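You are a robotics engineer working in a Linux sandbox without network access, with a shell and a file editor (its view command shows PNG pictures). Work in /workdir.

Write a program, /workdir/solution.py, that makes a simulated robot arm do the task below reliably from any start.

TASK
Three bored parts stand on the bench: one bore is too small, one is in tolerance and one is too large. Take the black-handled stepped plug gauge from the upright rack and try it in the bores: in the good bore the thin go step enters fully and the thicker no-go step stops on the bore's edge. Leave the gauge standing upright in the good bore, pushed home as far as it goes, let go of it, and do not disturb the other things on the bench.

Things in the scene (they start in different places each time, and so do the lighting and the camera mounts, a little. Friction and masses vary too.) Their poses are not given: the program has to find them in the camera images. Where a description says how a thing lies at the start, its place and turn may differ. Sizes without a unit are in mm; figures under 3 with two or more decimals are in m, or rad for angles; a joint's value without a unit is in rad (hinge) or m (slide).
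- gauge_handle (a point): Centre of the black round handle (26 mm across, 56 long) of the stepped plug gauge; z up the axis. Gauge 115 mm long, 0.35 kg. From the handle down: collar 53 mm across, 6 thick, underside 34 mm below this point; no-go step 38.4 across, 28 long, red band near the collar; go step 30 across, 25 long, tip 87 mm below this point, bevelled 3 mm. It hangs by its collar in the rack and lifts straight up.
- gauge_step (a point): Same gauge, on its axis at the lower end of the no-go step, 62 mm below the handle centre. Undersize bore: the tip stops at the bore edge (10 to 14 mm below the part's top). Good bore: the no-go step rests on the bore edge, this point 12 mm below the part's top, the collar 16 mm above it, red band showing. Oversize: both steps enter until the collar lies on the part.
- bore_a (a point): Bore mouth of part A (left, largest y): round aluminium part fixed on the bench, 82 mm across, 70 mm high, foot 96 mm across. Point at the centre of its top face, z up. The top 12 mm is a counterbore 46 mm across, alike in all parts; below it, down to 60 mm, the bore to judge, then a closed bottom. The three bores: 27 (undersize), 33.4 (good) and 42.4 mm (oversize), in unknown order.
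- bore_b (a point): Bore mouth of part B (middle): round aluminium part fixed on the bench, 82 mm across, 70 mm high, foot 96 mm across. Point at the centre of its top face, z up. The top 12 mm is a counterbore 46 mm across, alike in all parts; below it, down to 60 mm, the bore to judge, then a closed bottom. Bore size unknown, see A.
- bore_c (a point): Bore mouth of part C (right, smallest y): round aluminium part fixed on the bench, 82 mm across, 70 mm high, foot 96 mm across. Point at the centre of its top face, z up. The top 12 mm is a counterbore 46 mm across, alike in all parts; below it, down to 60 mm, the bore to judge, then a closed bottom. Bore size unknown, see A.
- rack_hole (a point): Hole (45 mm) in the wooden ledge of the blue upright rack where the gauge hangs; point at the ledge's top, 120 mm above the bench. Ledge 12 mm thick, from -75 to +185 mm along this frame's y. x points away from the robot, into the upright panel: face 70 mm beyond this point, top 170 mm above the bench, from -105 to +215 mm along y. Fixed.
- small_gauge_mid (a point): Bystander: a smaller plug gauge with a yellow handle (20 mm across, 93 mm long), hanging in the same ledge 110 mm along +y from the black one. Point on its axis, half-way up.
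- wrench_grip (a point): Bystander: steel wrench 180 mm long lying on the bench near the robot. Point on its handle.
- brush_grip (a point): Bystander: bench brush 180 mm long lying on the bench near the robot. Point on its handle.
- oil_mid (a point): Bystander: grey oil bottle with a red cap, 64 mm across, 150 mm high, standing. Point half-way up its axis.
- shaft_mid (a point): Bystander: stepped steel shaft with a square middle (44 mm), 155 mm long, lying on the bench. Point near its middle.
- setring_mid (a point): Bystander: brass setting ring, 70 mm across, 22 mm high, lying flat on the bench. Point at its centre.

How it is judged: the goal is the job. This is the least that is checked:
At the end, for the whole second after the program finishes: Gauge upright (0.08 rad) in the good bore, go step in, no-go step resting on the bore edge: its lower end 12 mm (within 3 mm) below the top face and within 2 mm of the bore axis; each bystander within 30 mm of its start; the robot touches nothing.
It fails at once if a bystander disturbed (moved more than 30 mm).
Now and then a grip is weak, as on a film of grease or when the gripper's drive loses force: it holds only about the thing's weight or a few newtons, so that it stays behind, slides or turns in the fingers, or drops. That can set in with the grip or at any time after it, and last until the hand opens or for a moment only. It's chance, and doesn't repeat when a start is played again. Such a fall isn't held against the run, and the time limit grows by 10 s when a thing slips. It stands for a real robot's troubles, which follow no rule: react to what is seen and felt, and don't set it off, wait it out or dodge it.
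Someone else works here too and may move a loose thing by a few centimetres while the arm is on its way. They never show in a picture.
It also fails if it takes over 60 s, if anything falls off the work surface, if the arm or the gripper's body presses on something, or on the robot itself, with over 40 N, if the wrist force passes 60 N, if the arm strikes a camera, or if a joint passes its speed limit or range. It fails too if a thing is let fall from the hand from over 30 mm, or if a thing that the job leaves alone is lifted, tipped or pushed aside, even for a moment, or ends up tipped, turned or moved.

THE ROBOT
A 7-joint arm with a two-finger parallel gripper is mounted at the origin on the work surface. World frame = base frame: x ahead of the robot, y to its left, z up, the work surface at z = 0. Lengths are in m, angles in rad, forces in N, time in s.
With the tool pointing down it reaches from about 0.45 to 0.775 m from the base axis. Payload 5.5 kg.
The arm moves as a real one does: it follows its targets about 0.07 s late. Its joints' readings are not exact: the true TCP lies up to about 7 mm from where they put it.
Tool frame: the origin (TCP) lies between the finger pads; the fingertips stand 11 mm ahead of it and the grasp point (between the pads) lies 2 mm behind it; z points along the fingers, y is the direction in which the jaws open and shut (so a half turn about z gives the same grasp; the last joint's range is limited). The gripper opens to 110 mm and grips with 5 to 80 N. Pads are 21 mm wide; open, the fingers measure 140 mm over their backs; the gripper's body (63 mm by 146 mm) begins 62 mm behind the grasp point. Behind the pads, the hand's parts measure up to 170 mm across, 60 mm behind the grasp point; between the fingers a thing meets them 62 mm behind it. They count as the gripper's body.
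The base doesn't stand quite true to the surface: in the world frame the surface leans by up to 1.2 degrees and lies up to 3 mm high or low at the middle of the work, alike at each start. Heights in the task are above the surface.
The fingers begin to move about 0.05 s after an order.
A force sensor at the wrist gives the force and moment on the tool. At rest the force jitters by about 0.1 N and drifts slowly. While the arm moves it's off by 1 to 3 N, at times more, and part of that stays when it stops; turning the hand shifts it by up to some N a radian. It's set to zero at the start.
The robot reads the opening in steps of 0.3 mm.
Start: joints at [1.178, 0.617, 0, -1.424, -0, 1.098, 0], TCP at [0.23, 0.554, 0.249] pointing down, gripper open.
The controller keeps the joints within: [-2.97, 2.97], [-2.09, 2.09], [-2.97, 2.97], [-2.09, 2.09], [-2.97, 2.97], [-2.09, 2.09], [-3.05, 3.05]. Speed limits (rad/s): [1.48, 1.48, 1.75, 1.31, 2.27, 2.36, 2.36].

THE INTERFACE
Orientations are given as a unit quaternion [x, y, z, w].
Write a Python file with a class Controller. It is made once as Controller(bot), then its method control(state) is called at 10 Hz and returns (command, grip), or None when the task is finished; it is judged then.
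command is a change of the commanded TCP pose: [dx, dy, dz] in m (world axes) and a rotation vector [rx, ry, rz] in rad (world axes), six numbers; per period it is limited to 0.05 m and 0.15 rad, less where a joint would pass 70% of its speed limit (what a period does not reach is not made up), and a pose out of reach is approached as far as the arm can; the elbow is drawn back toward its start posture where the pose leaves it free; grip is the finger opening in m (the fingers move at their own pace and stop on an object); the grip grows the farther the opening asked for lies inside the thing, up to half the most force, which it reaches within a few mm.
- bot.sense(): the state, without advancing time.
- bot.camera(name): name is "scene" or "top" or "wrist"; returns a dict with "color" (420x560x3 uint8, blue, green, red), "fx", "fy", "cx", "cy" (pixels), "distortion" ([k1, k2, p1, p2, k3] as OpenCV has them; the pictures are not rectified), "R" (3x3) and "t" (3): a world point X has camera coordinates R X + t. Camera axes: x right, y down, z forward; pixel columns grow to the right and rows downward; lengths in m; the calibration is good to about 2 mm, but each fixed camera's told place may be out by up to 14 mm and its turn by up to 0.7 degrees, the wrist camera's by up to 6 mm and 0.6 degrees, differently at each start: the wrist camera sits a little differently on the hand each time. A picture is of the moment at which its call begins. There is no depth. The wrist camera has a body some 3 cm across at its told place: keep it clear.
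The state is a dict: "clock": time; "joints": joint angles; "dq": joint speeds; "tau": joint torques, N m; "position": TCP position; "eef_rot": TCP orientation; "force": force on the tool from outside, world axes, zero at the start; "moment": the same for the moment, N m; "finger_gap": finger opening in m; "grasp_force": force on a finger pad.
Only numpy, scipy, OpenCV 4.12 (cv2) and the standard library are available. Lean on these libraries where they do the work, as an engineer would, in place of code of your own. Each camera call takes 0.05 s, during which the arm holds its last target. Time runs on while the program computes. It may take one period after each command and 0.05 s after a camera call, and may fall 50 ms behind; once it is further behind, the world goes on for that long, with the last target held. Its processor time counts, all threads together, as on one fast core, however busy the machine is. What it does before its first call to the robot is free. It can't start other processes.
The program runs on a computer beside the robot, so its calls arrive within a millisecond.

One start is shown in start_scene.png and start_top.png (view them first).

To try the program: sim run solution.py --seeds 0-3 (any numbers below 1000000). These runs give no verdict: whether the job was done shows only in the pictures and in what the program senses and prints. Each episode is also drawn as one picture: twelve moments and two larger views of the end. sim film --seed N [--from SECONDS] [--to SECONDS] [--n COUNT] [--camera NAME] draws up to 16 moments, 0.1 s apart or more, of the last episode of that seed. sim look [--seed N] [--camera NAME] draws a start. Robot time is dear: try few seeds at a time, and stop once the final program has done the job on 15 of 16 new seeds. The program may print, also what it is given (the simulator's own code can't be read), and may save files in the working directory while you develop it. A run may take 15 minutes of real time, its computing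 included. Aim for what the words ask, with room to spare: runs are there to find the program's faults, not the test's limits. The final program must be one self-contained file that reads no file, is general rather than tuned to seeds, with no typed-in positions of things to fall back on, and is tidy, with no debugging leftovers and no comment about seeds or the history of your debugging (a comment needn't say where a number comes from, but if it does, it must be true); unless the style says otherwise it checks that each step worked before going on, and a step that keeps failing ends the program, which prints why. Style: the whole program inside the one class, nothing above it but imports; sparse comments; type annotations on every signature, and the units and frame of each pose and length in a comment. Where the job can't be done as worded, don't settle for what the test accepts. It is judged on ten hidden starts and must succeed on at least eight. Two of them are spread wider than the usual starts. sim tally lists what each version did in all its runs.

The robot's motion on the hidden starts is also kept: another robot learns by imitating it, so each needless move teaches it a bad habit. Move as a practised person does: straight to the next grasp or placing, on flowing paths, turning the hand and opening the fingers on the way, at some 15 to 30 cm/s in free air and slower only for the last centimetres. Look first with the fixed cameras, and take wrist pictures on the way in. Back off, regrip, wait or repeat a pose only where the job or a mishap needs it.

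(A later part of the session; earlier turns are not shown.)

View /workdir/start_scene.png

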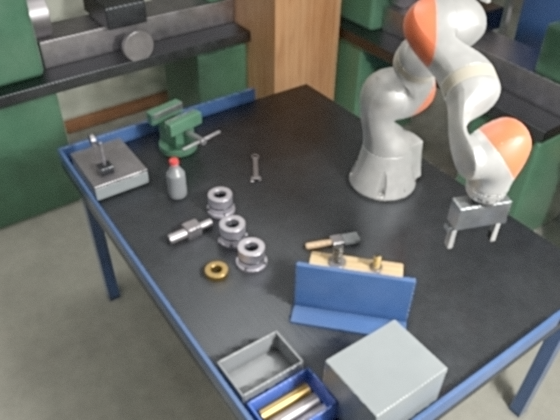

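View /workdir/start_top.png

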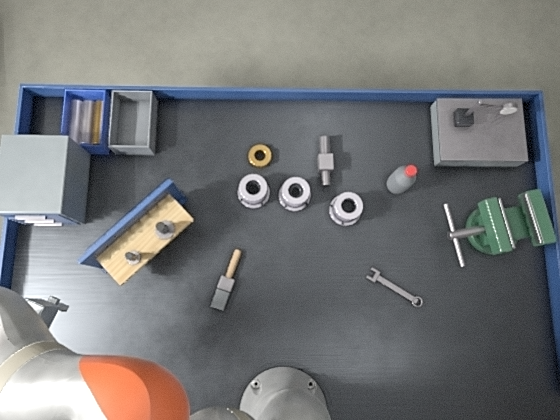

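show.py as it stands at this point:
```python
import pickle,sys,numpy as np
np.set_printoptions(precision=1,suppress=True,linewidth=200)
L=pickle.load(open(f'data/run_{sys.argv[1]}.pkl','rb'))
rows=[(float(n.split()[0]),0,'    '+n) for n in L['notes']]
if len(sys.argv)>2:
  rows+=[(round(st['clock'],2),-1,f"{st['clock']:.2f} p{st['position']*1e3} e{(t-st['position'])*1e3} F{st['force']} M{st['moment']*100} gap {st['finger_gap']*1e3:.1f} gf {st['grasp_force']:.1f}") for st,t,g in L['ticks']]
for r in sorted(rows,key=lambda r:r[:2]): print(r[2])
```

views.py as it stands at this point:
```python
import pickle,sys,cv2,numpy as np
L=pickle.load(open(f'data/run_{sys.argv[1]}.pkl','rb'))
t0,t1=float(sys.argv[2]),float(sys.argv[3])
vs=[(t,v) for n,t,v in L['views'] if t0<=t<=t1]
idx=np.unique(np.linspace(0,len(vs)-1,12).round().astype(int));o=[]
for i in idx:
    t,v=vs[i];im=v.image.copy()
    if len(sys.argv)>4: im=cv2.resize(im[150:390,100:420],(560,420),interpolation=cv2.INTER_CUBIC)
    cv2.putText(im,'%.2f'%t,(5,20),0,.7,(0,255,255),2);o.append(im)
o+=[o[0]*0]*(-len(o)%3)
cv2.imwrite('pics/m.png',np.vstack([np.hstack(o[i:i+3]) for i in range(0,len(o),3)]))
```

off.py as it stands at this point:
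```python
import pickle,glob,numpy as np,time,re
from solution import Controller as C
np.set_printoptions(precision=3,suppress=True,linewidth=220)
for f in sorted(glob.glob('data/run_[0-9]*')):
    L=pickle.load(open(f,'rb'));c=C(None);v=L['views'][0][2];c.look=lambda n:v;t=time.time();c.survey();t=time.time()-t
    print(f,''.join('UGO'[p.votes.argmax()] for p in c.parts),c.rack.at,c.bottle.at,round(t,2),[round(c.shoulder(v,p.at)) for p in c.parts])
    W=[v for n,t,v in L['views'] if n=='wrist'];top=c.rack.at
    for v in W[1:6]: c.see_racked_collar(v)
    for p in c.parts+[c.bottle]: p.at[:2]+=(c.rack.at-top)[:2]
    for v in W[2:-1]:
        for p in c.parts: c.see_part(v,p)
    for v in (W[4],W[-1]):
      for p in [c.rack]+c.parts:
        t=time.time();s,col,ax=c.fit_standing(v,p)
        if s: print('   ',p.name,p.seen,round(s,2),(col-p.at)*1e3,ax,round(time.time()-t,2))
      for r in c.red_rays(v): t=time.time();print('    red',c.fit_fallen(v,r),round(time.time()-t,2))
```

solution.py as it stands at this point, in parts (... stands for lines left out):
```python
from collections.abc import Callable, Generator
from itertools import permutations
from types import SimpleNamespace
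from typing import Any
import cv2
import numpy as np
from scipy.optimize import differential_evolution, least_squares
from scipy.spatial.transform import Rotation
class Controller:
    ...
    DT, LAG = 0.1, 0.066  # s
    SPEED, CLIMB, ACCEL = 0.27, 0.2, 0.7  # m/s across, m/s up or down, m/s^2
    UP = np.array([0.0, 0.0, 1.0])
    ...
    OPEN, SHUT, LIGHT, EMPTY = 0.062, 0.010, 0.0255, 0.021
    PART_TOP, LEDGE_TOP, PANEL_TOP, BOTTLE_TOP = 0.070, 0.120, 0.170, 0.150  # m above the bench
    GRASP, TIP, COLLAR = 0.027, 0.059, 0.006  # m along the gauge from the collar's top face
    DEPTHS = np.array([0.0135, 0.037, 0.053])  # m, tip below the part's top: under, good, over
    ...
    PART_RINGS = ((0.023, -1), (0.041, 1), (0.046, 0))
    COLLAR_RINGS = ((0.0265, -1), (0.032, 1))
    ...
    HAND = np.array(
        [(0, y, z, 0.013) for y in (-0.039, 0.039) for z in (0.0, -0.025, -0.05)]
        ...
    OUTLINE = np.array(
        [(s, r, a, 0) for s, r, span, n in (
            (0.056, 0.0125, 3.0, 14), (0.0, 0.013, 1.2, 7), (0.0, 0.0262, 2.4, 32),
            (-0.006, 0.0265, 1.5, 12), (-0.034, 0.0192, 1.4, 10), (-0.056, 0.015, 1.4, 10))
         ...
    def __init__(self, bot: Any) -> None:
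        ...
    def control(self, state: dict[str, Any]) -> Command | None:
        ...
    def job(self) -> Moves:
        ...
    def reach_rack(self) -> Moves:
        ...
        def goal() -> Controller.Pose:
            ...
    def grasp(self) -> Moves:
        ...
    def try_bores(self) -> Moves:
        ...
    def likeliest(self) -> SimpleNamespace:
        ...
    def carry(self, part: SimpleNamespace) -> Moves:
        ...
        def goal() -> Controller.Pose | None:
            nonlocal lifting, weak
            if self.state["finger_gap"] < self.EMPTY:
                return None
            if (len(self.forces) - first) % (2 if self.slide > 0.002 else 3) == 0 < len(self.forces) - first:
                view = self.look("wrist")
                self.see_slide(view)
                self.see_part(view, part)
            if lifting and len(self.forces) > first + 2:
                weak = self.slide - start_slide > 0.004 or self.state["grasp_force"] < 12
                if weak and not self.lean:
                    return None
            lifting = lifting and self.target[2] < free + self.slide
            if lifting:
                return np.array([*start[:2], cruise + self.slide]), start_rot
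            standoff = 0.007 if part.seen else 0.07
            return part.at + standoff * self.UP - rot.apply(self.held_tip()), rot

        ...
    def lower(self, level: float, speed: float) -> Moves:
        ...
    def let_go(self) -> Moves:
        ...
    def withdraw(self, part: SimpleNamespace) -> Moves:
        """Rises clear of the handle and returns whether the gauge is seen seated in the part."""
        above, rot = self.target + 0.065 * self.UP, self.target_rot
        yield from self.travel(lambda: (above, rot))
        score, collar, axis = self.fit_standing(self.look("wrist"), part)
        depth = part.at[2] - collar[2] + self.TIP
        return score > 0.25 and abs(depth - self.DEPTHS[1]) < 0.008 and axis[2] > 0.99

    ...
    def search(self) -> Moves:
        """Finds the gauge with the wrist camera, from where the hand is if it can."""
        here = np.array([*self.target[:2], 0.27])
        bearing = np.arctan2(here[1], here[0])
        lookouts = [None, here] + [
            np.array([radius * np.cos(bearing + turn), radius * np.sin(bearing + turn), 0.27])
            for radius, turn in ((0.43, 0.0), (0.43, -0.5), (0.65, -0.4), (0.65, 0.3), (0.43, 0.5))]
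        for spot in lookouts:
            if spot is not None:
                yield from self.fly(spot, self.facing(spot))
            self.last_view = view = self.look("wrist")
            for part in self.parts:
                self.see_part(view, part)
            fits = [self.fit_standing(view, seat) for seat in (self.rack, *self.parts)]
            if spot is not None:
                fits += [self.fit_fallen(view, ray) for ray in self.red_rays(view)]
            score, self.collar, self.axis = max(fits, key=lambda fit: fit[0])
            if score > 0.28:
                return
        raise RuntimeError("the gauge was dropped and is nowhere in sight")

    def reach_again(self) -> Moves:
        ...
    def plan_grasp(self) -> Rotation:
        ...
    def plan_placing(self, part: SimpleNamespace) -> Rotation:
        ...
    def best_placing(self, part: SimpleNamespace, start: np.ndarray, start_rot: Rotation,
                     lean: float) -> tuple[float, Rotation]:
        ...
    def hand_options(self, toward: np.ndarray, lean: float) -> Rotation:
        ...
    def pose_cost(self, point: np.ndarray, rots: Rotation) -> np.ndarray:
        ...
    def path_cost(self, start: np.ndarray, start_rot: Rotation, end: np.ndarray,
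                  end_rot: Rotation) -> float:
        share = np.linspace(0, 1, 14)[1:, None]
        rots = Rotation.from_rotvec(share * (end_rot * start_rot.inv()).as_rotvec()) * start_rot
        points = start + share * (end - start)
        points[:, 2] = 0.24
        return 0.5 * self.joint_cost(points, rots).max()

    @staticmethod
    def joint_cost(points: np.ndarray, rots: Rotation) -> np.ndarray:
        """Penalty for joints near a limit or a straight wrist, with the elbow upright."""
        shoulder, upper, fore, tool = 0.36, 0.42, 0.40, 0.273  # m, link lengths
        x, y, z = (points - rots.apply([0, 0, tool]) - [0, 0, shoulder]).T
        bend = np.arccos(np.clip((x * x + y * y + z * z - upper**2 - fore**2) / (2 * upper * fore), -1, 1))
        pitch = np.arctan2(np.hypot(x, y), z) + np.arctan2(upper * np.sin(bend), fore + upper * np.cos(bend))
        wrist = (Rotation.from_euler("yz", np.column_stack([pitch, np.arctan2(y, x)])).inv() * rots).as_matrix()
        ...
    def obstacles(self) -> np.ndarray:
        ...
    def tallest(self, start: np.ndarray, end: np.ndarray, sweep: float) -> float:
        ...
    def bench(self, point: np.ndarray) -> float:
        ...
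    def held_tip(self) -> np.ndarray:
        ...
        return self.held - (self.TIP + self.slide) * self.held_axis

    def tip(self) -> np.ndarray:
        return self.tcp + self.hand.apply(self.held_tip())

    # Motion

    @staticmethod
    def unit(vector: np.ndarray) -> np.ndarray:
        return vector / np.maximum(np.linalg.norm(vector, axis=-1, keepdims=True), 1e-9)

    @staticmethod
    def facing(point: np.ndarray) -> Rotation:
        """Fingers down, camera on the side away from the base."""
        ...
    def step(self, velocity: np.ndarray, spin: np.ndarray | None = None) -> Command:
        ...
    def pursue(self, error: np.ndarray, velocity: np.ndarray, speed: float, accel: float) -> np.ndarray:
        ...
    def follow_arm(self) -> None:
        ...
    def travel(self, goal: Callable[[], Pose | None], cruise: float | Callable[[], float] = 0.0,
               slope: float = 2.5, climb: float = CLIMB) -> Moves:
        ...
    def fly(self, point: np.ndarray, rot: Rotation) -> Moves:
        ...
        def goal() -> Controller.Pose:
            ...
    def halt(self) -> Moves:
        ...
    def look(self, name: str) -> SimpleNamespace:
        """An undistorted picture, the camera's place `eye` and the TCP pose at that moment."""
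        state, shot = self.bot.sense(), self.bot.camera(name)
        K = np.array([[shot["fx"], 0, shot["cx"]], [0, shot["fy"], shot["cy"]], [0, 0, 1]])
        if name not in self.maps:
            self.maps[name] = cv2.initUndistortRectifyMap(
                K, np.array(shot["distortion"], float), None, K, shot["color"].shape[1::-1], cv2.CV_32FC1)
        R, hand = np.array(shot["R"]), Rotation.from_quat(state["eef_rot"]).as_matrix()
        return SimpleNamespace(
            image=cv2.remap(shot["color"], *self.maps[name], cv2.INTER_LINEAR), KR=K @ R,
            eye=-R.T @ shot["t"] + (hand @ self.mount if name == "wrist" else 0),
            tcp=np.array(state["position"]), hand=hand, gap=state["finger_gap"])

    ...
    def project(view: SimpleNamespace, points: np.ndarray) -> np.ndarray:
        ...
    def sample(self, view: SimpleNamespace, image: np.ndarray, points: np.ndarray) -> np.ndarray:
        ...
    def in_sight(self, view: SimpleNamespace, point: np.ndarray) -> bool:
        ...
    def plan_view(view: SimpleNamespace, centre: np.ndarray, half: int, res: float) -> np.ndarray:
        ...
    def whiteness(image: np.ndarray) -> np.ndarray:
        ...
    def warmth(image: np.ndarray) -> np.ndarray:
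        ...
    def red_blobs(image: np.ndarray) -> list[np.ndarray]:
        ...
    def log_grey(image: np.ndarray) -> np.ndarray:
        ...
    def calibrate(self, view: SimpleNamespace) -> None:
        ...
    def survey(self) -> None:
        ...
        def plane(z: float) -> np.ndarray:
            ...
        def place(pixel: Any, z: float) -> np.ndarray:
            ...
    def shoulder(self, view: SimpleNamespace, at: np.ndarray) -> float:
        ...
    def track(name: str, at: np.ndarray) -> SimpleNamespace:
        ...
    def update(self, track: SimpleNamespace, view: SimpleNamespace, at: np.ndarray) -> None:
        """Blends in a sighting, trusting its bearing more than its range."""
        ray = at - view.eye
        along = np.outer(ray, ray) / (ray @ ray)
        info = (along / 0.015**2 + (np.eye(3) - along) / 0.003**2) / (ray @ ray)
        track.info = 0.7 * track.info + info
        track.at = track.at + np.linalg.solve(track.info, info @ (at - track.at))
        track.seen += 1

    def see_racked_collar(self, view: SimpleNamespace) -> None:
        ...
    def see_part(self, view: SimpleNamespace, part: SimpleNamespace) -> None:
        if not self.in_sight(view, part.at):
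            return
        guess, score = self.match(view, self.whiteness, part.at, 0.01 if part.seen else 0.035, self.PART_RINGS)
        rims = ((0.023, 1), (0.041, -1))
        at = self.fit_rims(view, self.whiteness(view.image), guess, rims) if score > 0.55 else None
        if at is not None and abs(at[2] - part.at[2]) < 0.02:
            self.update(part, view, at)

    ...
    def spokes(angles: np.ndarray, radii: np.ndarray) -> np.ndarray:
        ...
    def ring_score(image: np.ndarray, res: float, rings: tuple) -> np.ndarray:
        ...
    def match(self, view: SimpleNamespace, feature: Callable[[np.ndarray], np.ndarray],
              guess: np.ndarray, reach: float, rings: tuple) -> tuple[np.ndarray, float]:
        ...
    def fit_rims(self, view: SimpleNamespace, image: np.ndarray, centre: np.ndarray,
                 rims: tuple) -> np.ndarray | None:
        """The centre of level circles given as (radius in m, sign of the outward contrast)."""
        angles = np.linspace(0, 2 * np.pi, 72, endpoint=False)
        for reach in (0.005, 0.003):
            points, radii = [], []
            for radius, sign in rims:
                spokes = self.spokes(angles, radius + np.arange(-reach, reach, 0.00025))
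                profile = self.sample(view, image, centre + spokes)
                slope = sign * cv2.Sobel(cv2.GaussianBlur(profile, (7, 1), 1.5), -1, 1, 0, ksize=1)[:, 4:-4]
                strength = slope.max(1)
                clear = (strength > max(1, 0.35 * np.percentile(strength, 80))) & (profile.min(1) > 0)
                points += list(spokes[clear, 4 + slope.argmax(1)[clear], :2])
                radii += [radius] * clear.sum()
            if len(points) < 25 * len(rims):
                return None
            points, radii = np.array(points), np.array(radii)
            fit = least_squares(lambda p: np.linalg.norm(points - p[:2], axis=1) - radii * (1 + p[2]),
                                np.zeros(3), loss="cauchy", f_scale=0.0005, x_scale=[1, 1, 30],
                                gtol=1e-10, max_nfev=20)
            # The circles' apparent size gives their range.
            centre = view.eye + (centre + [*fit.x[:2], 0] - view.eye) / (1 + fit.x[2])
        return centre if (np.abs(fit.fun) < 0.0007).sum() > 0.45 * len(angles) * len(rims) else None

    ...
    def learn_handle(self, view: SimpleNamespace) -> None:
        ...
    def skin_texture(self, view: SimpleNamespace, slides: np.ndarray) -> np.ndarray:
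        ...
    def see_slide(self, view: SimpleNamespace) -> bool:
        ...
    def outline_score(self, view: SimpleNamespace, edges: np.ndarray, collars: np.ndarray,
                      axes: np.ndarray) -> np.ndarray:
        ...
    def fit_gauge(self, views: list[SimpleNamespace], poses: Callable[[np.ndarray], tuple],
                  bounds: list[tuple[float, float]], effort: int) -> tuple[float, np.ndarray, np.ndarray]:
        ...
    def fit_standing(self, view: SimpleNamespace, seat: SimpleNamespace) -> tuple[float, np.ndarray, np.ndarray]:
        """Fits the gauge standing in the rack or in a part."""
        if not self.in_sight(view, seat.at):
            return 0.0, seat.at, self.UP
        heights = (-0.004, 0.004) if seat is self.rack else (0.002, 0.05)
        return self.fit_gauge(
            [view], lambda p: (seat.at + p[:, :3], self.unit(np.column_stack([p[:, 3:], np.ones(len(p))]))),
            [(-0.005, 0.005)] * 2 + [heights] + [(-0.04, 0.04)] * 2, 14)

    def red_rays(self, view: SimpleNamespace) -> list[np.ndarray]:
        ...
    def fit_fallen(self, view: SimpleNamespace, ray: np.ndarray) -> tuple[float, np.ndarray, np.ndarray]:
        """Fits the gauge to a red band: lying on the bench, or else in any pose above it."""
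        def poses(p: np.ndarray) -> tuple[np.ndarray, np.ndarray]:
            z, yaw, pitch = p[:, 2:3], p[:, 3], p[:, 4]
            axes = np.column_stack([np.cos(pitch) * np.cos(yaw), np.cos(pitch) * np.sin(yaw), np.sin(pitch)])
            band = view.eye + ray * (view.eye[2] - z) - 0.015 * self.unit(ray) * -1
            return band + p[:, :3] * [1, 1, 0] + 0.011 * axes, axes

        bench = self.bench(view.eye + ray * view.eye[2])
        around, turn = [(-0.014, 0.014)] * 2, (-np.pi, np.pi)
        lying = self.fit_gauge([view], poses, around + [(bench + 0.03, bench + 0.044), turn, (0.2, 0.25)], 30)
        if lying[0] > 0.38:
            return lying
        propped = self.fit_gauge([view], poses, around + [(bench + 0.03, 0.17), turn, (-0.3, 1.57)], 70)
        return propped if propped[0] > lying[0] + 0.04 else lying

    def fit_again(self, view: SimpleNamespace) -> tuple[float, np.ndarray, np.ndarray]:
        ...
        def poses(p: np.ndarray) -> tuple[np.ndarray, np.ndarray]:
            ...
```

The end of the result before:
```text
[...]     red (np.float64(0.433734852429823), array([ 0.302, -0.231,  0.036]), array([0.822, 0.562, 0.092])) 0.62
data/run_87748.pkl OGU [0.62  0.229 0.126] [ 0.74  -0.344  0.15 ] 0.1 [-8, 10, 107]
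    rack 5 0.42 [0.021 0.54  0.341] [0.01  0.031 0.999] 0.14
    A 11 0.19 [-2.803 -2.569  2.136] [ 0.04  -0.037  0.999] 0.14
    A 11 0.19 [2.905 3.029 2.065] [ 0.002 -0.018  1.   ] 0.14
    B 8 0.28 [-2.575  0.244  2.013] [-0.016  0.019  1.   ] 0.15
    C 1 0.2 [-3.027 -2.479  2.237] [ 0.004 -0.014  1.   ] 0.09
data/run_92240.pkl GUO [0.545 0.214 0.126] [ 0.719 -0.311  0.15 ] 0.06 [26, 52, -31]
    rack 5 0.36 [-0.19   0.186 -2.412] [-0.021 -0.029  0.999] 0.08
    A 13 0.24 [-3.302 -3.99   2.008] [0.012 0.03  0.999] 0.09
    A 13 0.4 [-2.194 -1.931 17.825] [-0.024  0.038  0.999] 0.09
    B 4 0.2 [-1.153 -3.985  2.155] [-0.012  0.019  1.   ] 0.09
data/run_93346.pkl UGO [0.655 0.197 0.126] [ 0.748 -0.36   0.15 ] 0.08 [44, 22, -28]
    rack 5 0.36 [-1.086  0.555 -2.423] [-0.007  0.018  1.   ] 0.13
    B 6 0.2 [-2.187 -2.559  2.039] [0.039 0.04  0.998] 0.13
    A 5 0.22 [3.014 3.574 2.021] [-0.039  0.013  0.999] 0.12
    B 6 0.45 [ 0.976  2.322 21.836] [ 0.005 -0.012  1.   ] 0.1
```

```bash
cd /workdir; python - <<'E'
s=open('off.py').read()
s=s.replace("ax,round(time.time()-t,2))","ax,'match',round(c.match(v,c.whiteness,p.at,.01,c.PART_RINGS)[1],2),round(c.match(v,c.whiteness,p.at,.008,((.021,-1),(.023,0),(.03,1),(.031,0)))[1],2))")
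s=s.replace("      for r in c.red","      if 0:\n       for r in c.red")
open('off.py','w').write(s)
E
python off.py | grep -v -e rack -e data | awk '{print $3,$(NF-1),$NF}' | sort -n | column -c 160
```

```text
bash: column: command not found
```

```bash
cd /workdir; python off.py | grep -v -e rack -e data | awk '{print $3,$(NF-1),$NF}' | sort -n | paste - - - - -
```

```text
0.14 0.58 0.53	0.15 0.34 0.31	0.18 0.61 0.69	0.18 0.86 0.78	0.19 0.4 0.41
0.19 0.58 0.65	0.19 0.71 0.76	0.19 0.73 0.71	0.19 0.8 0.77	0.2 0.43 0.41
0.2 0.53 0.64	0.2 0.64 0.73	0.2 0.85 0.76	0.2 0.85 0.79	0.2 0.86 0.75
0.21 0.36 0.35	0.22 0.62 0.56	0.22 0.87 0.77	0.23 0.64 0.73	0.23 0.86 0.81
0.24 0.88 0.78	0.25 0.87 0.8	0.28 0.88 0.75	0.28 0.89 0.76	0.29 0.87 0.76
0.3 0.9 0.78	0.3 0.91 0.81	0.33 0.88 0.76	0.38 0.44 0.42	0.4 0.36 0.25
0.41 0.46 0.4	0.43 0.33 0.31	0.44 0.49 0.44	0.45 0.35 0.42	0.46 0.31 0.34
0.52 0.22 0.27
```

```bash
cd /workdir; python - <<'E'
s=open('solution.py').read()
def rep(a,b):
    global s
    assert s.count(a)==1,a
    s=s.replace(a,b)
rep('''        if not self.in_sight(view, seat.at):
            return 0.0, seat.at, self.UP
''','''        if not self.in_sight(view, seat.at):
            return 0.0, seat.at, self.UP
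        if seat is not self.rack and self.match(view, self.whiteness, seat.at, 0.01, self.PART_RINGS)[1] > 0.65:
            return 0.0, seat.at, self.UP  # its dark bore shows
''')
rep("score > 0.25 and abs(depth - self.DEPTHS[1]) < 0.008 and axis[2] > 0.99","score > 0.25 and np.abs(depth - self.DEPTHS).argmin() == 1")
rep('''score, collar, axis = self.fit_standing(self.look("wrist"), part)''','''score, collar, _ = self.fit_standing(self.look("wrist"), part)''')
rep("[(-0.005, 0.005)] * 2 + [heights]","[(-0.004, 0.004)] * 2 + [heights]")
rep(" - 0.015 * self.unit(ray) * -1"," + 0.015 * self.unit(ray)")
rep("lying[0] > 0.38","lying[0] > 0.32")
rep('''            if (len(self.forces) - first) % (2 if self.slide > 0.002 else 3) == 0 < len(self.forces) - first:
''','''            ticks = len(self.forces) - first
            if ticks and ticks % (2 if self.slide > 0.002 else 3) == 0:
''')
rep("if lifting and len(self.forces) > first + 2:","if lifting and ticks > 2:")
open('solution.py','w').write(s)
E
cat solution.py dbg_tail.py > dev.py; sim run dev.py --seeds 12-15 | grep -v drawn; for f in data/run_a*; do r=${f:9:6}; echo == $r; python show.py $r; done
```

```text
seed 12: ran (8.8 s)
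  peaks (forces smoothed over 0.04 s; joint_speed as a share of its limit): {'wrist_N': 25.12, 'joint_speed': 0.39}
  printed:
    data/run_a93193.pkl
    The gauge stands in the good bore, part A.
seed 13: ran (9.65 s)
  peaks (forces smoothed over 0.04 s; joint_speed as a share of its limit): {'wrist_N': 24.14, 'joint_speed': 0.49}
  printed:
    data/run_a12116.pkl
    The gauge stands in the good bore, part B.
seed 14: ran (9.4 s)
  peaks (forces smoothed over 0.04 s; joint_speed as a share of its limit): {'wrist_N': 20.59, 'joint_speed': 0.31}
  printed:
    data/run_a07851.pkl
    The gauge stands in the good bore, part B.
seed 15: ran (9.7 s)
  peaks (forces smoothed over 0.04 s; joint_speed as a share of its limit): {'wrist_N': 26.33, 'joint_speed': 0.35}
  printed:
    data/run_a89742.pkl
    The gauge stands in the good bore, part C.
4 run
== a07851
    0.00 survey [([0.632, -0.01, 0.07], 'O'), ([0.558, -0.182, 0.07], 'G'), ([0.592, -0.338, 0.07], 'U')] [0.5294 0.2817 0.126 ] [ 0.7269 -0.3579  0.15  ]
    1.20 see rack [0.5377 0.2715 0.1251] -> [0.5376 0.2716 0.1253]
    1.55 see rack [0.5385 0.2709 0.124 ] -> [0.5383 0.2709 0.1241]
    1.90 see rack [0.5387 0.271  0.1241] -> [0.5385 0.2709 0.1238]
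    2.25 see rack [0.5391 0.2709 0.1257] -> [0.5385 0.2709 0.1242]
    3.15 slide True 0.0
    3.50 slide True 0.0
    3.85 slide True 0.0
    4.20 slide True 0.0
    4.55 slide True 0.0
    4.90 slide True 0.0
    4.90 see B [ 0.5605 -0.1974  0.0728] -> [ 0.5604 -0.1976  0.0724]
    5.25 slide True 0.0
    5.25 see B [ 0.5606 -0.1978  0.0719] -> [ 0.5605 -0.1977  0.0721]
    5.60 slide True 0.0
    5.60 see B [ 0.561  -0.1974  0.0708] -> [ 0.5609 -0.1976  0.0719]
    5.95 slide True 0.0
    6.90 lowered 0.0409 [ 0.5607 -0.1975  0.0423] depth 0.0296 F [-0.4  0.4 -4.2]
    7.30 lowered 0.0269 [ 0.5612 -0.1977  0.0356] depth 0.0364 F [-3.6  2.  21.2]
    7.30 slide True -1.0
    8.05 fit 1 0.47 [ 0.5616 -0.1975  0.0976] [ 0.0261 -0.0014  0.9997]
== a12116
    0.00 survey [([0.452, 0.194, 0.07], 'U'), ([0.488, -0.15, 0.07], 'G'), ([0.482, -0.286, 0.07], 'O')] [0.6349 0.2566 0.126 ] [ 0.7041 -0.3412  0.15  ]
    1.50 see rack [0.6269 0.2448 0.1277] -> [0.6269 0.2447 0.1275]
    1.85 see rack [0.6276 0.2441 0.1263] -> [0.6275 0.2441 0.1264]
    2.20 see rack [0.6277 0.2438 0.1242] -> [0.6277 0.2439 0.1255]
    2.55 see rack [0.6277 0.2441 0.1253] -> [0.6278 0.244  0.1256]
    3.45 slide True 0.0
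    3.80 slide True 0.0
    4.15 slide True 0.0
    4.50 slide True 0.0
    4.85 slide True 0.0
    4.85 see B [ 0.4762 -0.1612  0.0748] -> [ 0.4758 -0.1616  0.074 ]
    5.20 slide True 0.0
    5.20 see B [ 0.476  -0.1622  0.0733] -> [ 0.4759 -0.1621  0.0735]
    5.55 slide True 0.0
    5.55 see B [ 0.4762 -0.1618  0.0739] -> [ 0.4761 -0.1619  0.0738]
    5.90 slide True 0.0
    7.05 lowered 0.0428 [ 0.476  -0.1618  0.0441] depth 0.0297 F [ 1.2 -0.6 -3.3]
    7.55 lowered 0.0288 [ 0.4765 -0.1618  0.0354] depth 0.0385 F [-1.9  4.5 23.4]
    7.55 slide True -2.0
    8.30 fit 1 0.475 [ 0.4757 -0.1628  0.097 ] [0.0167 0.0232 0.9996]
== a89742
    0.00 survey [([0.422, 0.13, 0.07], 'U'), ([0.488, -0.124, 0.07], 'O'), ([0.596, -0.246, 0.07], 'G')] [0.4944 0.2533 0.126 ] [ 0.7302 -0.3219  0.15  ]
    1.20 see rack [0.4965 0.2455 0.1264] -> [0.4965 0.2455 0.1264]
    1.55 see rack [0.4984 0.2454 0.128 ] -> [0.4976 0.2447 0.1255]
    1.90 see rack [0.4992 0.2456 0.1291] -> [0.4981 0.2451 0.1262]
    2.25 see rack [0.4978 0.2464 0.1236] -> [0.4983 0.2458 0.1259]
    3.15 slide True 0.0
    3.50 slide True 0.0
    3.85 slide True 0.0
    4.20 slide True 0.0
    4.55 slide True 0.0
    4.90 slide True 0.0
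    4.90 see C [ 0.5936 -0.2619  0.0723] -> [ 0.5936 -0.262   0.072 ]
    5.25 slide True 0.0
    5.25 see C [ 0.5946 -0.2621  0.0719] -> [ 0.5942 -0.2621  0.0718]
    5.60 slide True 0.0
    5.95 slide True 0.0
    7.20 lowered 0.0408 [ 0.5949 -0.2603  0.0421] depth 0.0297 F [ 2.6  2.5 -2.9]
    7.60 lowered 0.0268 [ 0.5959 -0.2599  0.0357] depth 0.0361 F [ 1.2  9.3 24.1]
    7.60 slide True -3.5
    8.35 fit 1 0.451 [ 0.5956 -0.2581  0.1031] [0.0201 0.0066 0.9998]
== a93193
    0.00 survey [([0.476, 0.006, 0.07], 'G'), ([0.638, -0.138, 0.07], 'O'), ([0.486, -0.214, 0.07], 'U')] [0.5362 0.2803 0.126 ] [ 0.7048 -0.3471  0.15  ]
    1.20 see rack [0.5362 0.2704 0.1251] -> [0.5362 0.2705 0.1253]
    1.55 see rack [0.5371 0.2704 0.1261] -> [0.5368 0.27   0.1248]
    1.90 see rack [0.5377 0.27   0.1253] -> [0.5372 0.2698 0.1243]
    2.25 see rack [0.5381 0.2698 0.1253] -> [0.5374 0.2697 0.1241]
    3.15 slide True 0.0
    3.50 slide True 0.0
    3.85 slide True 0.0
    3.85 see A [ 0.4762 -0.0054  0.0693] -> [ 0.4762 -0.0053  0.0694]
    4.20 slide True 0.0
    4.20 see A [ 0.477  -0.0053  0.0692] -> [ 0.4768 -0.0053  0.0694]
    4.55 slide True 0.0
    4.55 see A [ 0.4781 -0.005   0.0704] -> [ 0.4775 -0.005   0.0699]
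    4.90 slide True 0.0
    4.90 see A [ 0.4782 -0.0052  0.0689] -> [ 0.4779 -0.0052  0.0695]
    5.25 slide True 0.0
    6.20 lowered 0.0385 [ 0.4776 -0.0052  0.0398] depth 0.0297 F [-0.9  0.6 -4.2]
    6.70 lowered 0.0245 [ 0.4782 -0.0051  0.031 ] depth 0.0385 F [-3.1  1.7 24.3]
    6.70 slide True -3.5
    7.45 fit 1 0.467 [ 0.4781 -0.0045  0.0946] [ 0.009  -0.0039  1.    ]
```

```bash
cd /workdir; python views.py a89742 4.5 9; python show.py a89742 1 | grep gap | sed -n '26,200p' | cut -c1-100
```

View /workdir/pics/m.png

```text
2.80 p[498.3 245.8 152.9] e[ 0. -0.  7.] F[-0.  -0.9 -0.6] M[-9.4 -3.3  1.1] gap 25.5 gf 40.0
2.95 p[498.1 245.7 155.3] e[ 0.2  0.1 18.7] F[ 0.  -0.5 -4.7] M[-1.2  1.9  0.1] gap 25.5 gf 40.0
3.05 p[498.1 245.7 164.5] e[ 0.3  0.1 29.4] F[ 0.4 -0.7 -4.5] M[-0.6  1.1  1.3] gap 25.5 gf 40.0
3.15 p[498.1 245.8 180.4] e[ 0.2  0.1 29.4] F[ 0.1 -0.4 -3.9] M[-0.2  0.   1.2] gap 25.5 gf 40.0
3.30 p[498.2 245.8 199.5] e[ 1.5 -6.8 21.4] F[ 0.2 -0.4 -6. ] M[-2.7  2.8  1.3] gap 25.5 gf 40.0
3.40 p[498.8 243.5 213.2] e[  3.7 -18.2  12.8] F[-0.3  0.9 -2.1] M[9.9 0.5 1.3] gap 25.5 gf 40.0
3.50 p[500.7 234.5 222.4] e[  6.  -29.8   3.6] F[ 0.3  1.  -3.8] M[9.6 1.  1.3] gap 25.5 gf 40.0
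3.65 p[504.  218.1 225.9] e[  8.1 -39.9   0.1] F[-1.9  4.3 -3.4] M[26.7  5.8  0.9] gap 25.5 gf 40.0
3.75 p[508.5 196.  225.8] e[  8.9 -44.3   0.1] F[-1.8  1.3 -2. ] M[8.1 0.  1.2] gap 25.5 gf 40.0
3.85 p[514.  169.6 225.8] e[  8.9 -44.3   0.1] F[-0.9  0.4 -5.5] M[-1.1 -1.9  0. ] gap 25.5 gf 40.0
4.00 p[519.4 142.4 225.9] e[  8.8 -43.6   0.1] F[-0.4  3.4 -3.2] M[35.1  6.1  0.5] gap 25.5 gf 40.0
4.10 p[524.7 116.7 225.8] e[  8.9 -44.4   0.1] F[-0.5 -0.4 -4.2] M[-1.4 -1.7  0.9] gap 25.5 gf 40.0
4.20 p[530.1  90.2 225.9] e[  8.9 -44.3   0.1] F[-1.2  0.7 -4.5] M[-0.7 -2.8  1.2] gap 25.5 gf 40.0
4.35 p[535.6  63.1 225.8] e[  8.8 -43.6   0.1] F[-0.   2.  -2.7] M[35.2  5.1  0.9] gap 25.5 gf 40.0
4.45 p[540.9  37.4 225.9] e[  8.9 -44.4   0.1] F[ 1.  -0.8 -4.1] M[-1.  -1.5  1.5] gap 25.5 gf 40.0
4.55 p[546.3  10.9 225.9] e[  8.9 -44.3   0.1] F[ 1.2 -0.3 -3.8] M[-0.9 -0.9  1.6] gap 25.5 gf 40.0
4.70 p[551.8 -16.3 225.8] e[  8.8 -43.6   0.1] F[ 1.9  4.7 -2.9] M[35.7  4.9  1. ] gap 25.5 gf 40.0
4.80 p[557.1 -41.9 225.9] e[  8.9 -44.4   0.1] F[ 2.7  0.7 -3.6] M[-0.6 -0.3  1.9] gap 25.5 gf 40.0
4.90 p[562.4 -68.5 225.8] e[  7.7 -44.5  -1.9] F[ 2.3 -1.7 -2.8] M[-1.  -1.2  0.8] gap 25.5 gf 40.0
5.05 p[567.6 -95.7 225.1] e[  6.8 -44.   -1.2] F[ 0.8  3.6 -2.4] M[35.7  1.7  2.2] gap 25.5 gf 40.0
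5.15 p[ 571.6 -121.5  223.9] e[  6.9 -44.8   0.1] F[-0.5 -0.1 -3.7] M[-0.9 -0.3  1.8] gap 25.5 gf 40
5.25 p[ 575.8 -148.4  223.8] e[  7.1 -44.7   0.1] F[ 1.1 -1.3 -3.1] M[-1.  -1.5  2.3] gap 25.5 gf 40
5.40 p[ 580.2 -175.7  223.7] e[  6.8 -42.4   0.2] F[ 1.4  3.4 -1.5] M[36.5  2.1  2.3] gap 25.5 gf 40
5.50 p[ 584.4 -201.   223.9] e[  5.8 -36.7  -2.3] F[ 0.2 -0.5 -2.7] M[-3.8 -1.   1.6] gap 25.5 gf 40
5.60 p[ 588.1 -224.4  223. ] e[  4.4 -27.2 -10.8] F[ 0.6 -3.3 -6.1] M[-11.   -1.3   2. ] gap 25.5 gf
5.75 p[ 591.1 -242.8  218.1] e[  2.7 -17.4 -22.2] F[-0.6  1.3 -2.2] M[16.8 -0.7  1.5] gap 25.5 gf 40
5.85 p[ 593.1 -254.5  206.7] e[  1.1  -7.6 -27. ] F[-1.  -2.7 -3.8] M[-10.1  -1.2   1.8] gap 25.5 gf
5.95 p[ 593.9 -260.8  190.5] e[  0.3  -1.3 -21.4] F[-0.3 -2.1 -4.9] M[-12.3   0.1   1.2] gap 25.5 gf
6.10 p[ 594.1 -262.2  175.7] e[  0.1   0.1 -10.9] F[-0.1 -0.5 -2.2] M[-2.9 -2.1  1.7] gap 25.5 gf 40
6.20 p[ 594.  -262.   167.6] e[ 0.2 -0.1 -7.4] F[-0.2 -0.2 -3.5] M[-0.2  2.3  1.1] gap 25.5 gf 40.0
6.30 p[ 594.1 -262.1  163.1] e[ 0.1 -0.  -7.3] F[ 0.  -0.8 -2.4] M[-1.7  0.4  1.4] gap 25.5 gf 21.6
6.40 p[ 594.1 -262.1  158.6] e[ 0.1 -0.  -7.4] F[ 0.6 -1.5 -3.3] M[-1.3  0.8  1.7] gap 25.8 gf 10.6
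6.50 p[ 594.1 -262.1  154.1] e[ 0.1 -0.  -7.4] F[ 0.5 -0.8 -3.6] M[-1.9 -0.2  1.1] gap 25.8 gf 10.6
6.60 p[ 594.1 -262.1  149.6] e[ 0.1 -0.  -7.4] F[ 0.1 -0.6 -2.7] M[-0.2  0.9  2.1] gap 25.8 gf 10.6
6.70 p[ 594.9 -262.1  146.1] e[-0.7  0.1 -3.8] F[2.3 3.2 4.6] M[121.5 -50.7   0.2] gap 25.8 gf 11.3
6.80 p[ 594.4 -261.4  142.3] e[ 0.  -0.2 -4.6] F[ 2.8  5.7 -5.3] M[163.6 -80.2  -0.8] gap 25.8 gf 16
6.90 p[ 594.6 -261.4  140.6] e[ 0.1  0.1 -7.3] F[3.  5.6 0.1] M[161.7 -80.    0.7] gap 25.8 gf 15.4
7.00 p[ 594.7 -261.   136.2] e[ 0.1  0.1 -7.5] F[ 2.   4.7 -1.3] M[135.7 -69.7   1. ] gap 25.8 gf 14
7.10 p[ 594.8 -260.6  131.7] e[ 0.1  0.1 -4.9] F[ 3.   3.9 -1.6] M[109.7 -61.3   2. ] gap 25.8 gf 13
7.20 p[ 594.9 -260.3  128. ] e[ 0.1 -0.2 -3.3] F[ 2.6  2.5 -2.9] M[ 85.1 -50.4   1.8] gap 25.8 gf 12
7.30 p[ 595.1 -260.2  126. ] e[-0.1 -0.3 -3.2] F[ 1.6  2.1 -2.1] M[ 73.2 -43.9   1.6] gap 25.8 gf 12
7.40 p[ 595.1 -260.2  124. ] e[-0.1 -0.3 -3.2] F[ 2.2  2.3 -2.4] M[ 77.7 -45.6   1.4] gap 25.8 gf 12
7.50 p[ 595.6 -260.   122.8] e[-0.6 -0.5 -2. ] F[ 0.8  9.5 23.7] M[208.8 -17.3  -0.1] gap 25.8 gf 10
7.60 p[ 595.7 -260.   121.7] e[-0.8 -0.6 -0.9] F[ 1.2  9.3 24.1] M[207.9 -23.5   0.7] gap 25.8 gf 11
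7.75 p[ 595.3 -260.4  121.1] e[-0.3 -0.2  6.6] F[-0.4 -0.7 -0. ] M[-2.4  3.3  1.6] gap 35.0 gf 0.0
7.85 p[ 594.8 -260.5  123.2] e[ 0.2 -0.1 18.6] F[ 0.9 -2.2 -0. ] M[0.3 2.  2.2] gap 58.0 gf 0.0
7.95 p[ 594.8 -260.5  132.4] e[ 0.2 -0.1 29. ] F[ 0.3 -1.3 -2. ] M[0.6 0.2 1.8] gap 61.4 gf 0.0
8.05 p[ 594.9 -260.5  148.2] e[ 0.1 -0.1 27.3] F[-0.4 -0.1  1. ] M[-0.4 -0.2  2.3] gap 62.0 gf 0.0
8.15 p[ 595.1 -260.6  165.9] e[-0.1  0.1 18. ] F[-0.9 -0.2  2.5] M[-0.5 -1.1  2.5] gap 62.0 gf 0.0
8.25 p[ 595.2 -260.6  178.3] e[-0.2  0.1  7.5] F[-0.1 -0.4  0.8] M[-0.2 -0.6  1.4] gap 62.0 gf 0.0
8.35 p[ 595.2 -260.6  184.5] e[-0.2  0.1  1.2] F[-0.4 -0.3  1. ] M[-0.6 -1.   2.2] gap 62.0 gf 0.0
```

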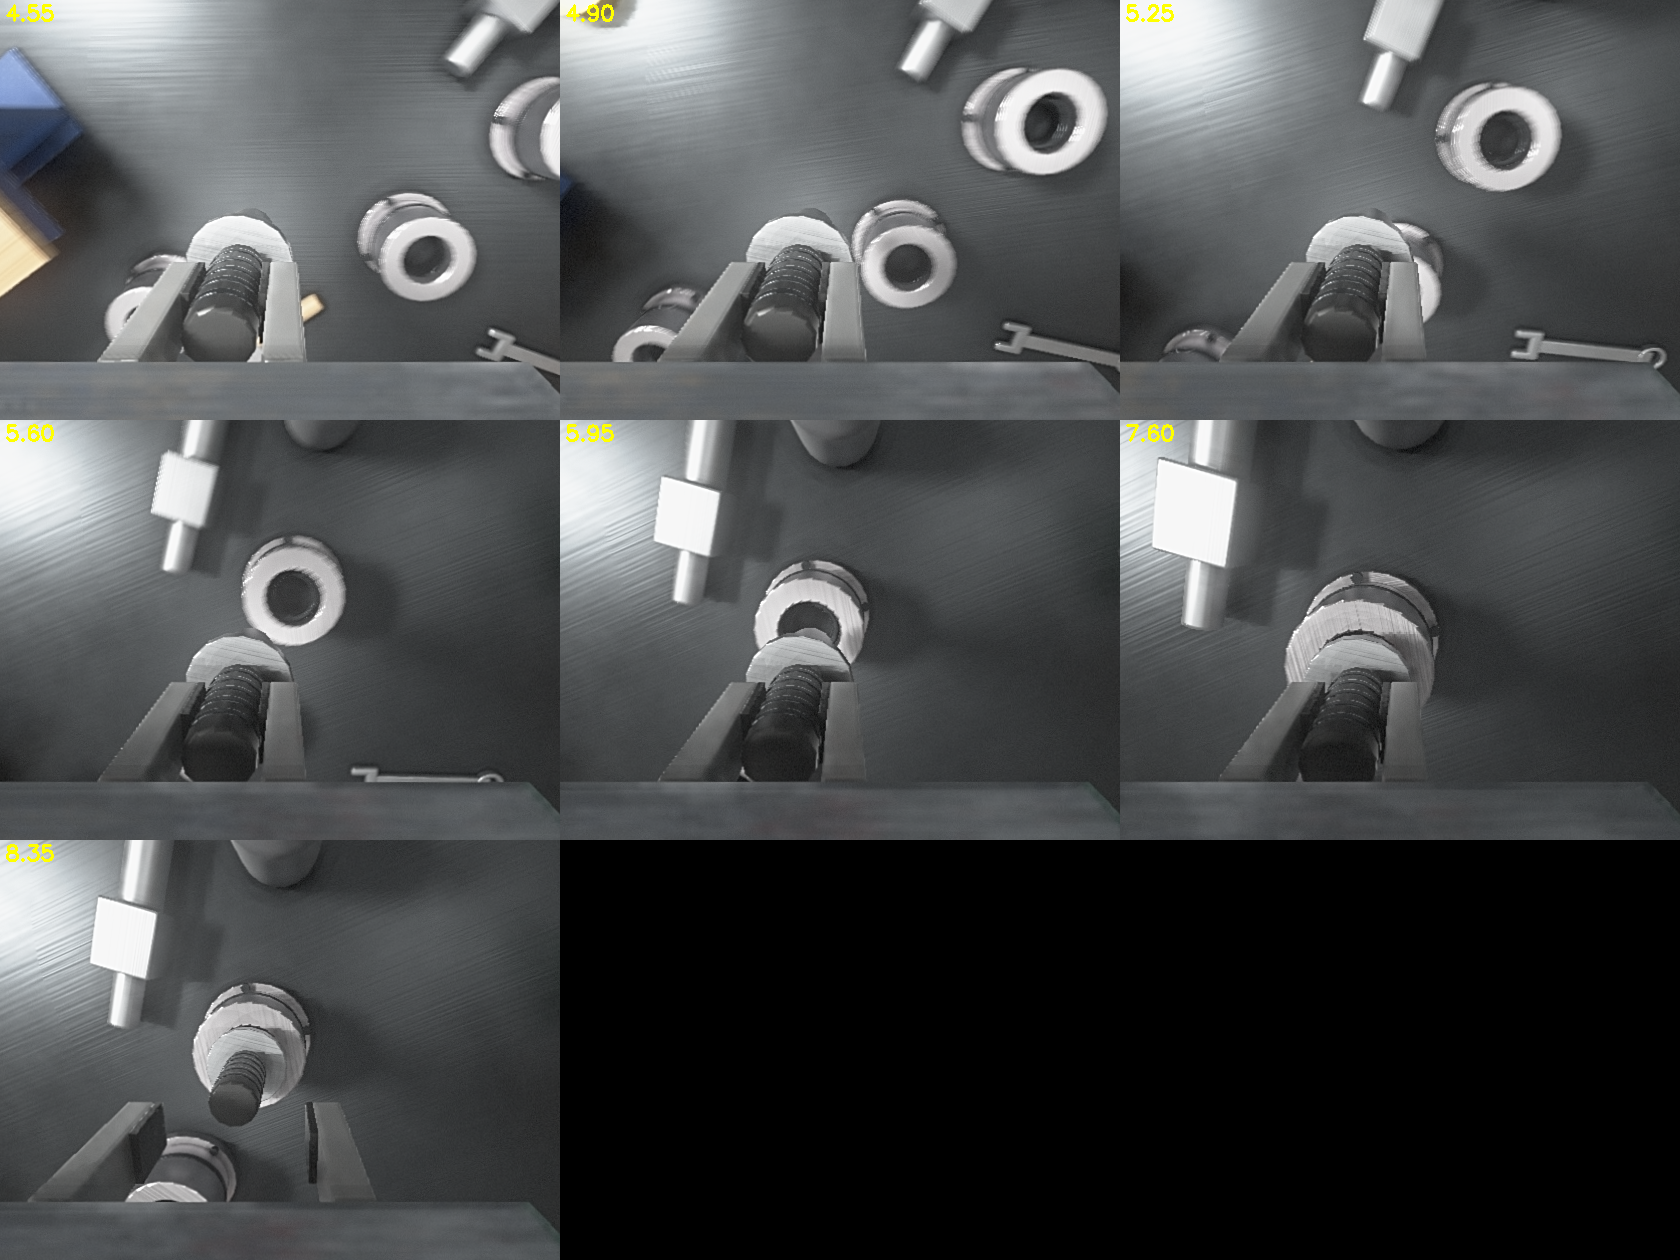

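```bash
cd /workdir; python - <<'E'
s=open('solution.py').read()
def rep(a,b):
    global s
    assert s.count(a)==1,a
    s=s.replace(a,b)
rep('''        """Blends in a sighting, trusting its bearing more than its range."""
        ray = at - view.eye
        along = np.outer(ray, ray) / (ray @ ray)
        info = (along / 0.015**2 + (np.eye(3) - along) / 0.003**2) / (ray @ ray)
''','''        """Blends in a sighting, trusting its bearing more than its range and allowing for blur."""
        ray = at - view.eye
        info = np.linalg.inv(0.015**2 * np.outer(ray, ray) + 0.002**2 * (ray @ ray) * np.eye(3)
                             + 0.015**2 * np.outer(view.velocity, view.velocity))
''')
rep('''hand=hand, gap=state["finger_gap"])''','''hand=hand, gap=state["finger_gap"], velocity=self.velocity)''')
rep('''                self.see_part(view, part)
            if lifting''','''                self.see_part(self.without_gauge(view), part)
            if lifting''')
rep('''    @staticmethod
    def spokes(''','''    def without_gauge(self, view: SimpleNamespace) -> SimpleNamespace:
        """The view with the held gauge blacked out."""
        tilt = Rotation.align_vectors(self.held_axis, self.UP)[0]
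        rims = self.spokes(np.linspace(0, 2 * np.pi, 16), np.array([0.016, 0.028, 0.028]))
        rims[..., 2] = np.array([-self.TIP, -self.COLLAR, 0.05]) - self.slide
        pixels = self.project(view, view.tcp + (self.held + tilt.apply(rims.reshape(-1, 3))) @ view.hand.T)
        image = cv2.fillConvexPoly(view.image.copy(), cv2.convexHull(pixels.astype(np.int32)), 0)
        return SimpleNamespace(**{**vars(view), "image": image})

    @staticmethod
    def spokes(''')
rep('''guess, rims) if score > 0.55 else None''','''guess, rims) if score > (0.4 if part.seen else 0.6) else None''')
rep('''return centre if (np.abs(fit.fun) < 0.0007).sum() > 0.45 * len(angles) * len(rims) else None''','''return centre if (np.abs(fit.fun) < 0.001).sum() > max(0.6 * len(points), 22 * len(rims)) else None''')
rep('''if len(points) < 25 * len(rims):''','''if len(points) < 22 * len(rims):''')
rep('''            if ticks and ticks % (2 if self.slide > 0.002 else 3) == 0:''','''            close = np.hypot(*(part.at - self.tcp)[:2]) < 0.06
            if ticks and ticks % (2 if close or self.slide > 0.002 else 3) == 0:''')
open('solution.py','w').write(s)
E
cat > off2.py <<'E'
import pickle,glob,numpy as np,time,re
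from solution import Controller as C
np.set_printoptions(precision=1,suppress=True,linewidth=220)
for f in sorted(glob.glob('data/run_a*'))+sorted(glob.glob('data/run_0*')):
    L=pickle.load(open(f,'rb'));c=C(None);v=L['views'][0][2];c.look=lambda n:v;c.survey()
    T=np.array([s['clock'] for s,_,_ in L['ticks']]);P=np.array([t for _,t,_ in L['ticks']])
    top=c.rack.at;c.held=np.array([0,0,.027]);c.held_axis=np.array([0,0,-1.]);c.slide=0;first=1;print(f,'end',L['ticks'][-8][0]['position']*1e3)
    for n,t,v in L['views'][2:-1]:
        i=np.argmin(abs(T-t));v.velocity=(P[i-1]-P[i-2])*10
        if v.gap>.03: c.see_racked_collar(v);continue
        p=c.likeliest()
        if first: first=0;p.at[:2]+=(c.rack.at-top)[:2];print('  rack',c.rack.seen,c.rack.at*1e3)
        w=c.without_gauge(v)
        if not c.in_sight(v,p.at): continue
        g,sc=c.match(w,c.whiteness,p.at,.035,c.PART_RINGS);at=c.fit_rims(w,c.whiteness(w.image),g,((.023,1),(.041,-1)))
        c.see_part(w,p);print('  ',round(t,2),round(np.linalg.norm(v.velocity),2),round(sc,2),at if at is None else at*1e3,p.at*1e3)
E
python off2.py
```

```text
data/run_a07851.pkl end [ 561.1 -197.6  121.6]
  rack 4 [538.8 270.9 124.7]
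   4.55 0.27 0.36 [ 559.9 -197.2   72.2] [ 567.5 -192.8   70. ]
   4.9 0.27 0.84 [ 560.5 -197.5   72.8] [ 560.4 -197.6   72.3]
   5.25 0.27 0.82 [ 560.6 -197.8   71.9] [ 560.6 -197.8   72.2]
   5.6 0.17 0.45 [ 561.  -197.3   70.8] [ 560.8 -196.8   72.2]
   5.95 0.07 0.42 [ 561.  -197.6   71.6] [ 560.9 -197.5   71.6]
   7.3 0.0 0.41 None [ 560.9 -197.5   71.6]
data/run_a12116.pkl end [ 476.4 -161.8  121.8]
  rack 4 [627.6 244.1 125.9]
   4.5 0.27 0.48 [ 475.3 -160.9   74.2] [ 480.8 -162.5   70. ]
   4.85 0.27 0.89 [ 476.2 -161.2   74.8] [ 475.8 -161.6   74. ]
   5.2 0.27 0.88 [ 476.  -162.2   73.3] [ 475.9 -162.1   73.6]
   5.55 0.19 0.49 [ 476.4 -162.3   73. ] [ 476.2 -162.1   73.4]
   5.9 0.15 0.43 [ 476.3 -162.    71.2] [ 476.3 -161.9   73. ]
   7.55 0.0 0.41 None [ 476.3 -161.9   73. ]
data/run_a89742.pkl end [ 595.7 -260.   121.7]
  rack 4 [497.8 246.3 127.8]
   4.9 0.27 0.84 [ 593.7 -262.    72.6] [ 593.6 -262.1   72.3]
   5.25 0.27 0.85 [ 594.5 -262.1   71.5] [ 594.3 -262.5   72.1]
   5.6 0.2 0.73 [ 595.  -258.3   71.5] [ 594.8 -259.7   73. ]
   5.95 0.16 0.43 [ 595.6 -255.9   67.8] [ 595.  -256.1   73.5]
   7.6 0.0 0.4 None [ 595.  -256.1   73.5]
data/run_a93193.pkl end [478.1  -5.1 117.1]
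  rack 4 [537.9 269.7 125.5]
   3.5 0.15 0.61 [474.3  -8.4  66.5] [474.6  -7.8  67.1]
   3.85 0.27 0.86 [476.1  -5.4  69.2] [475.5  -6.4  68.3]
   4.2 0.27 0.86 [477.   -5.4  69.2] [476.3  -5.8  68.6]
   4.55 0.21 0.58 [478.   -5.2  69.8] [477.1  -5.3  69. ]
   4.9 0.18 0.48 [478.3  -5.2  69. ] [477.7  -4.8  69.5]
   5.25 0.01 0.46 [478.4  -5.5  68.7] [477.8  -5.3  68.2]
   6.7 0.0 0.44 None [477.8  -5.3  68.2]
data/run_01012.pkl end [ 409.4 -236.1  117.9]
  rack 6 [461.7 273.1 123.4]
   4.75 0.27 0.42 [ 407.4 -238.2   68.2] [ 401.1 -234.7   70. ]
   5.0 0.27 0.88 [ 408.8 -236.4   71.1] [ 408.7 -236.5   70.9]
   5.25 0.27 0.88 [ 409.1 -236.5   71.2] [ 408.9 -236.5   71.1]
   5.5 0.27 0.88 [ 409.  -236.3   71. ] [ 409.  -236.5   71.1]
   5.75 0.19 0.74 [ 409.4 -235.9   72.7] [ 409.2 -236.    71.7]
   6.0 0.16 0.52 [ 409.5 -236.1   71.9] [ 409.4 -235.9   71.9]
   6.25 0.12 0.47 [ 409.5 -236.3   71.8] [ 409.3 -236.2   71.8]
   8.2 0.0 0.41 None [ 409.3 -236.2   71.8]
data/run_04334.pkl end [513.7  52.  114.2]
  rack 5 [506.2 181.7 124. ]
   2.95 0.0 0.82 [513.3  51.   69.5] [513.3  51.   69.5]
   3.1 0.07 0.82 [513.3  51.   69.6] [513.3  51.   69.5]
   3.35 0.2 0.84 [513.1  51.   69. ] [513.2  51.   69.5]
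   3.6 0.13 0.87 [513.   51.1  68.9] [513.1  51.   69.4]
   3.85 0.21 0.87 [512.9  50.8  67.1] [513.2  50.9  68.9]
   4.1 0.24 0.74 [512.9  51.6  66.6] [513.2  50.8  68.5]
   4.35 0.14 0.49 [513.4  52.3  67.4] [513.6  51.7  69.1]
   4.6 0.19 0.47 [513.5  52.3  67.2] [513.7  52.2  69.5]
   4.85 0.08 0.46 [513.7  52.1  67.6] [513.7  52.1  68.8]
   6.8 0.0 0.42 None [513.7  52.1  68.8]
data/run_09652.pkl end [438.5  34.2 117.9]
  rack 5 [458.1 238.  128.7]
   3.15 0.2 0.7 [437.8  36.1  73. ] [437.7  35.8  72.5]
   3.4 0.13 0.85 [437.3  35.   72.2] [437.5  35.4  72.4]
   3.65 0.21 0.86 [436.9  33.7  70.6] [437.2  34.8  71.5]
   3.9 0.27 0.87 [437.6  33.6  70.4] [437.4  34.6  70.9]
   4.15 0.27 0.86 [437.7  33.3  68.6] [437.5  34.2  69.8]
   4.4 0.17 0.56 [438.4  33.9  68.6] [437.9  34.5  69.4]
   4.65 0.17 0.52 [438.7  34.6  67.4] [438.3  35.3  69.5]
   4.9 0.12 0.48 [439.   34.9  67.6] [438.4  35.   68.7]
   6.75 0.0 0.43 None [438.4  35.   68.7]
```

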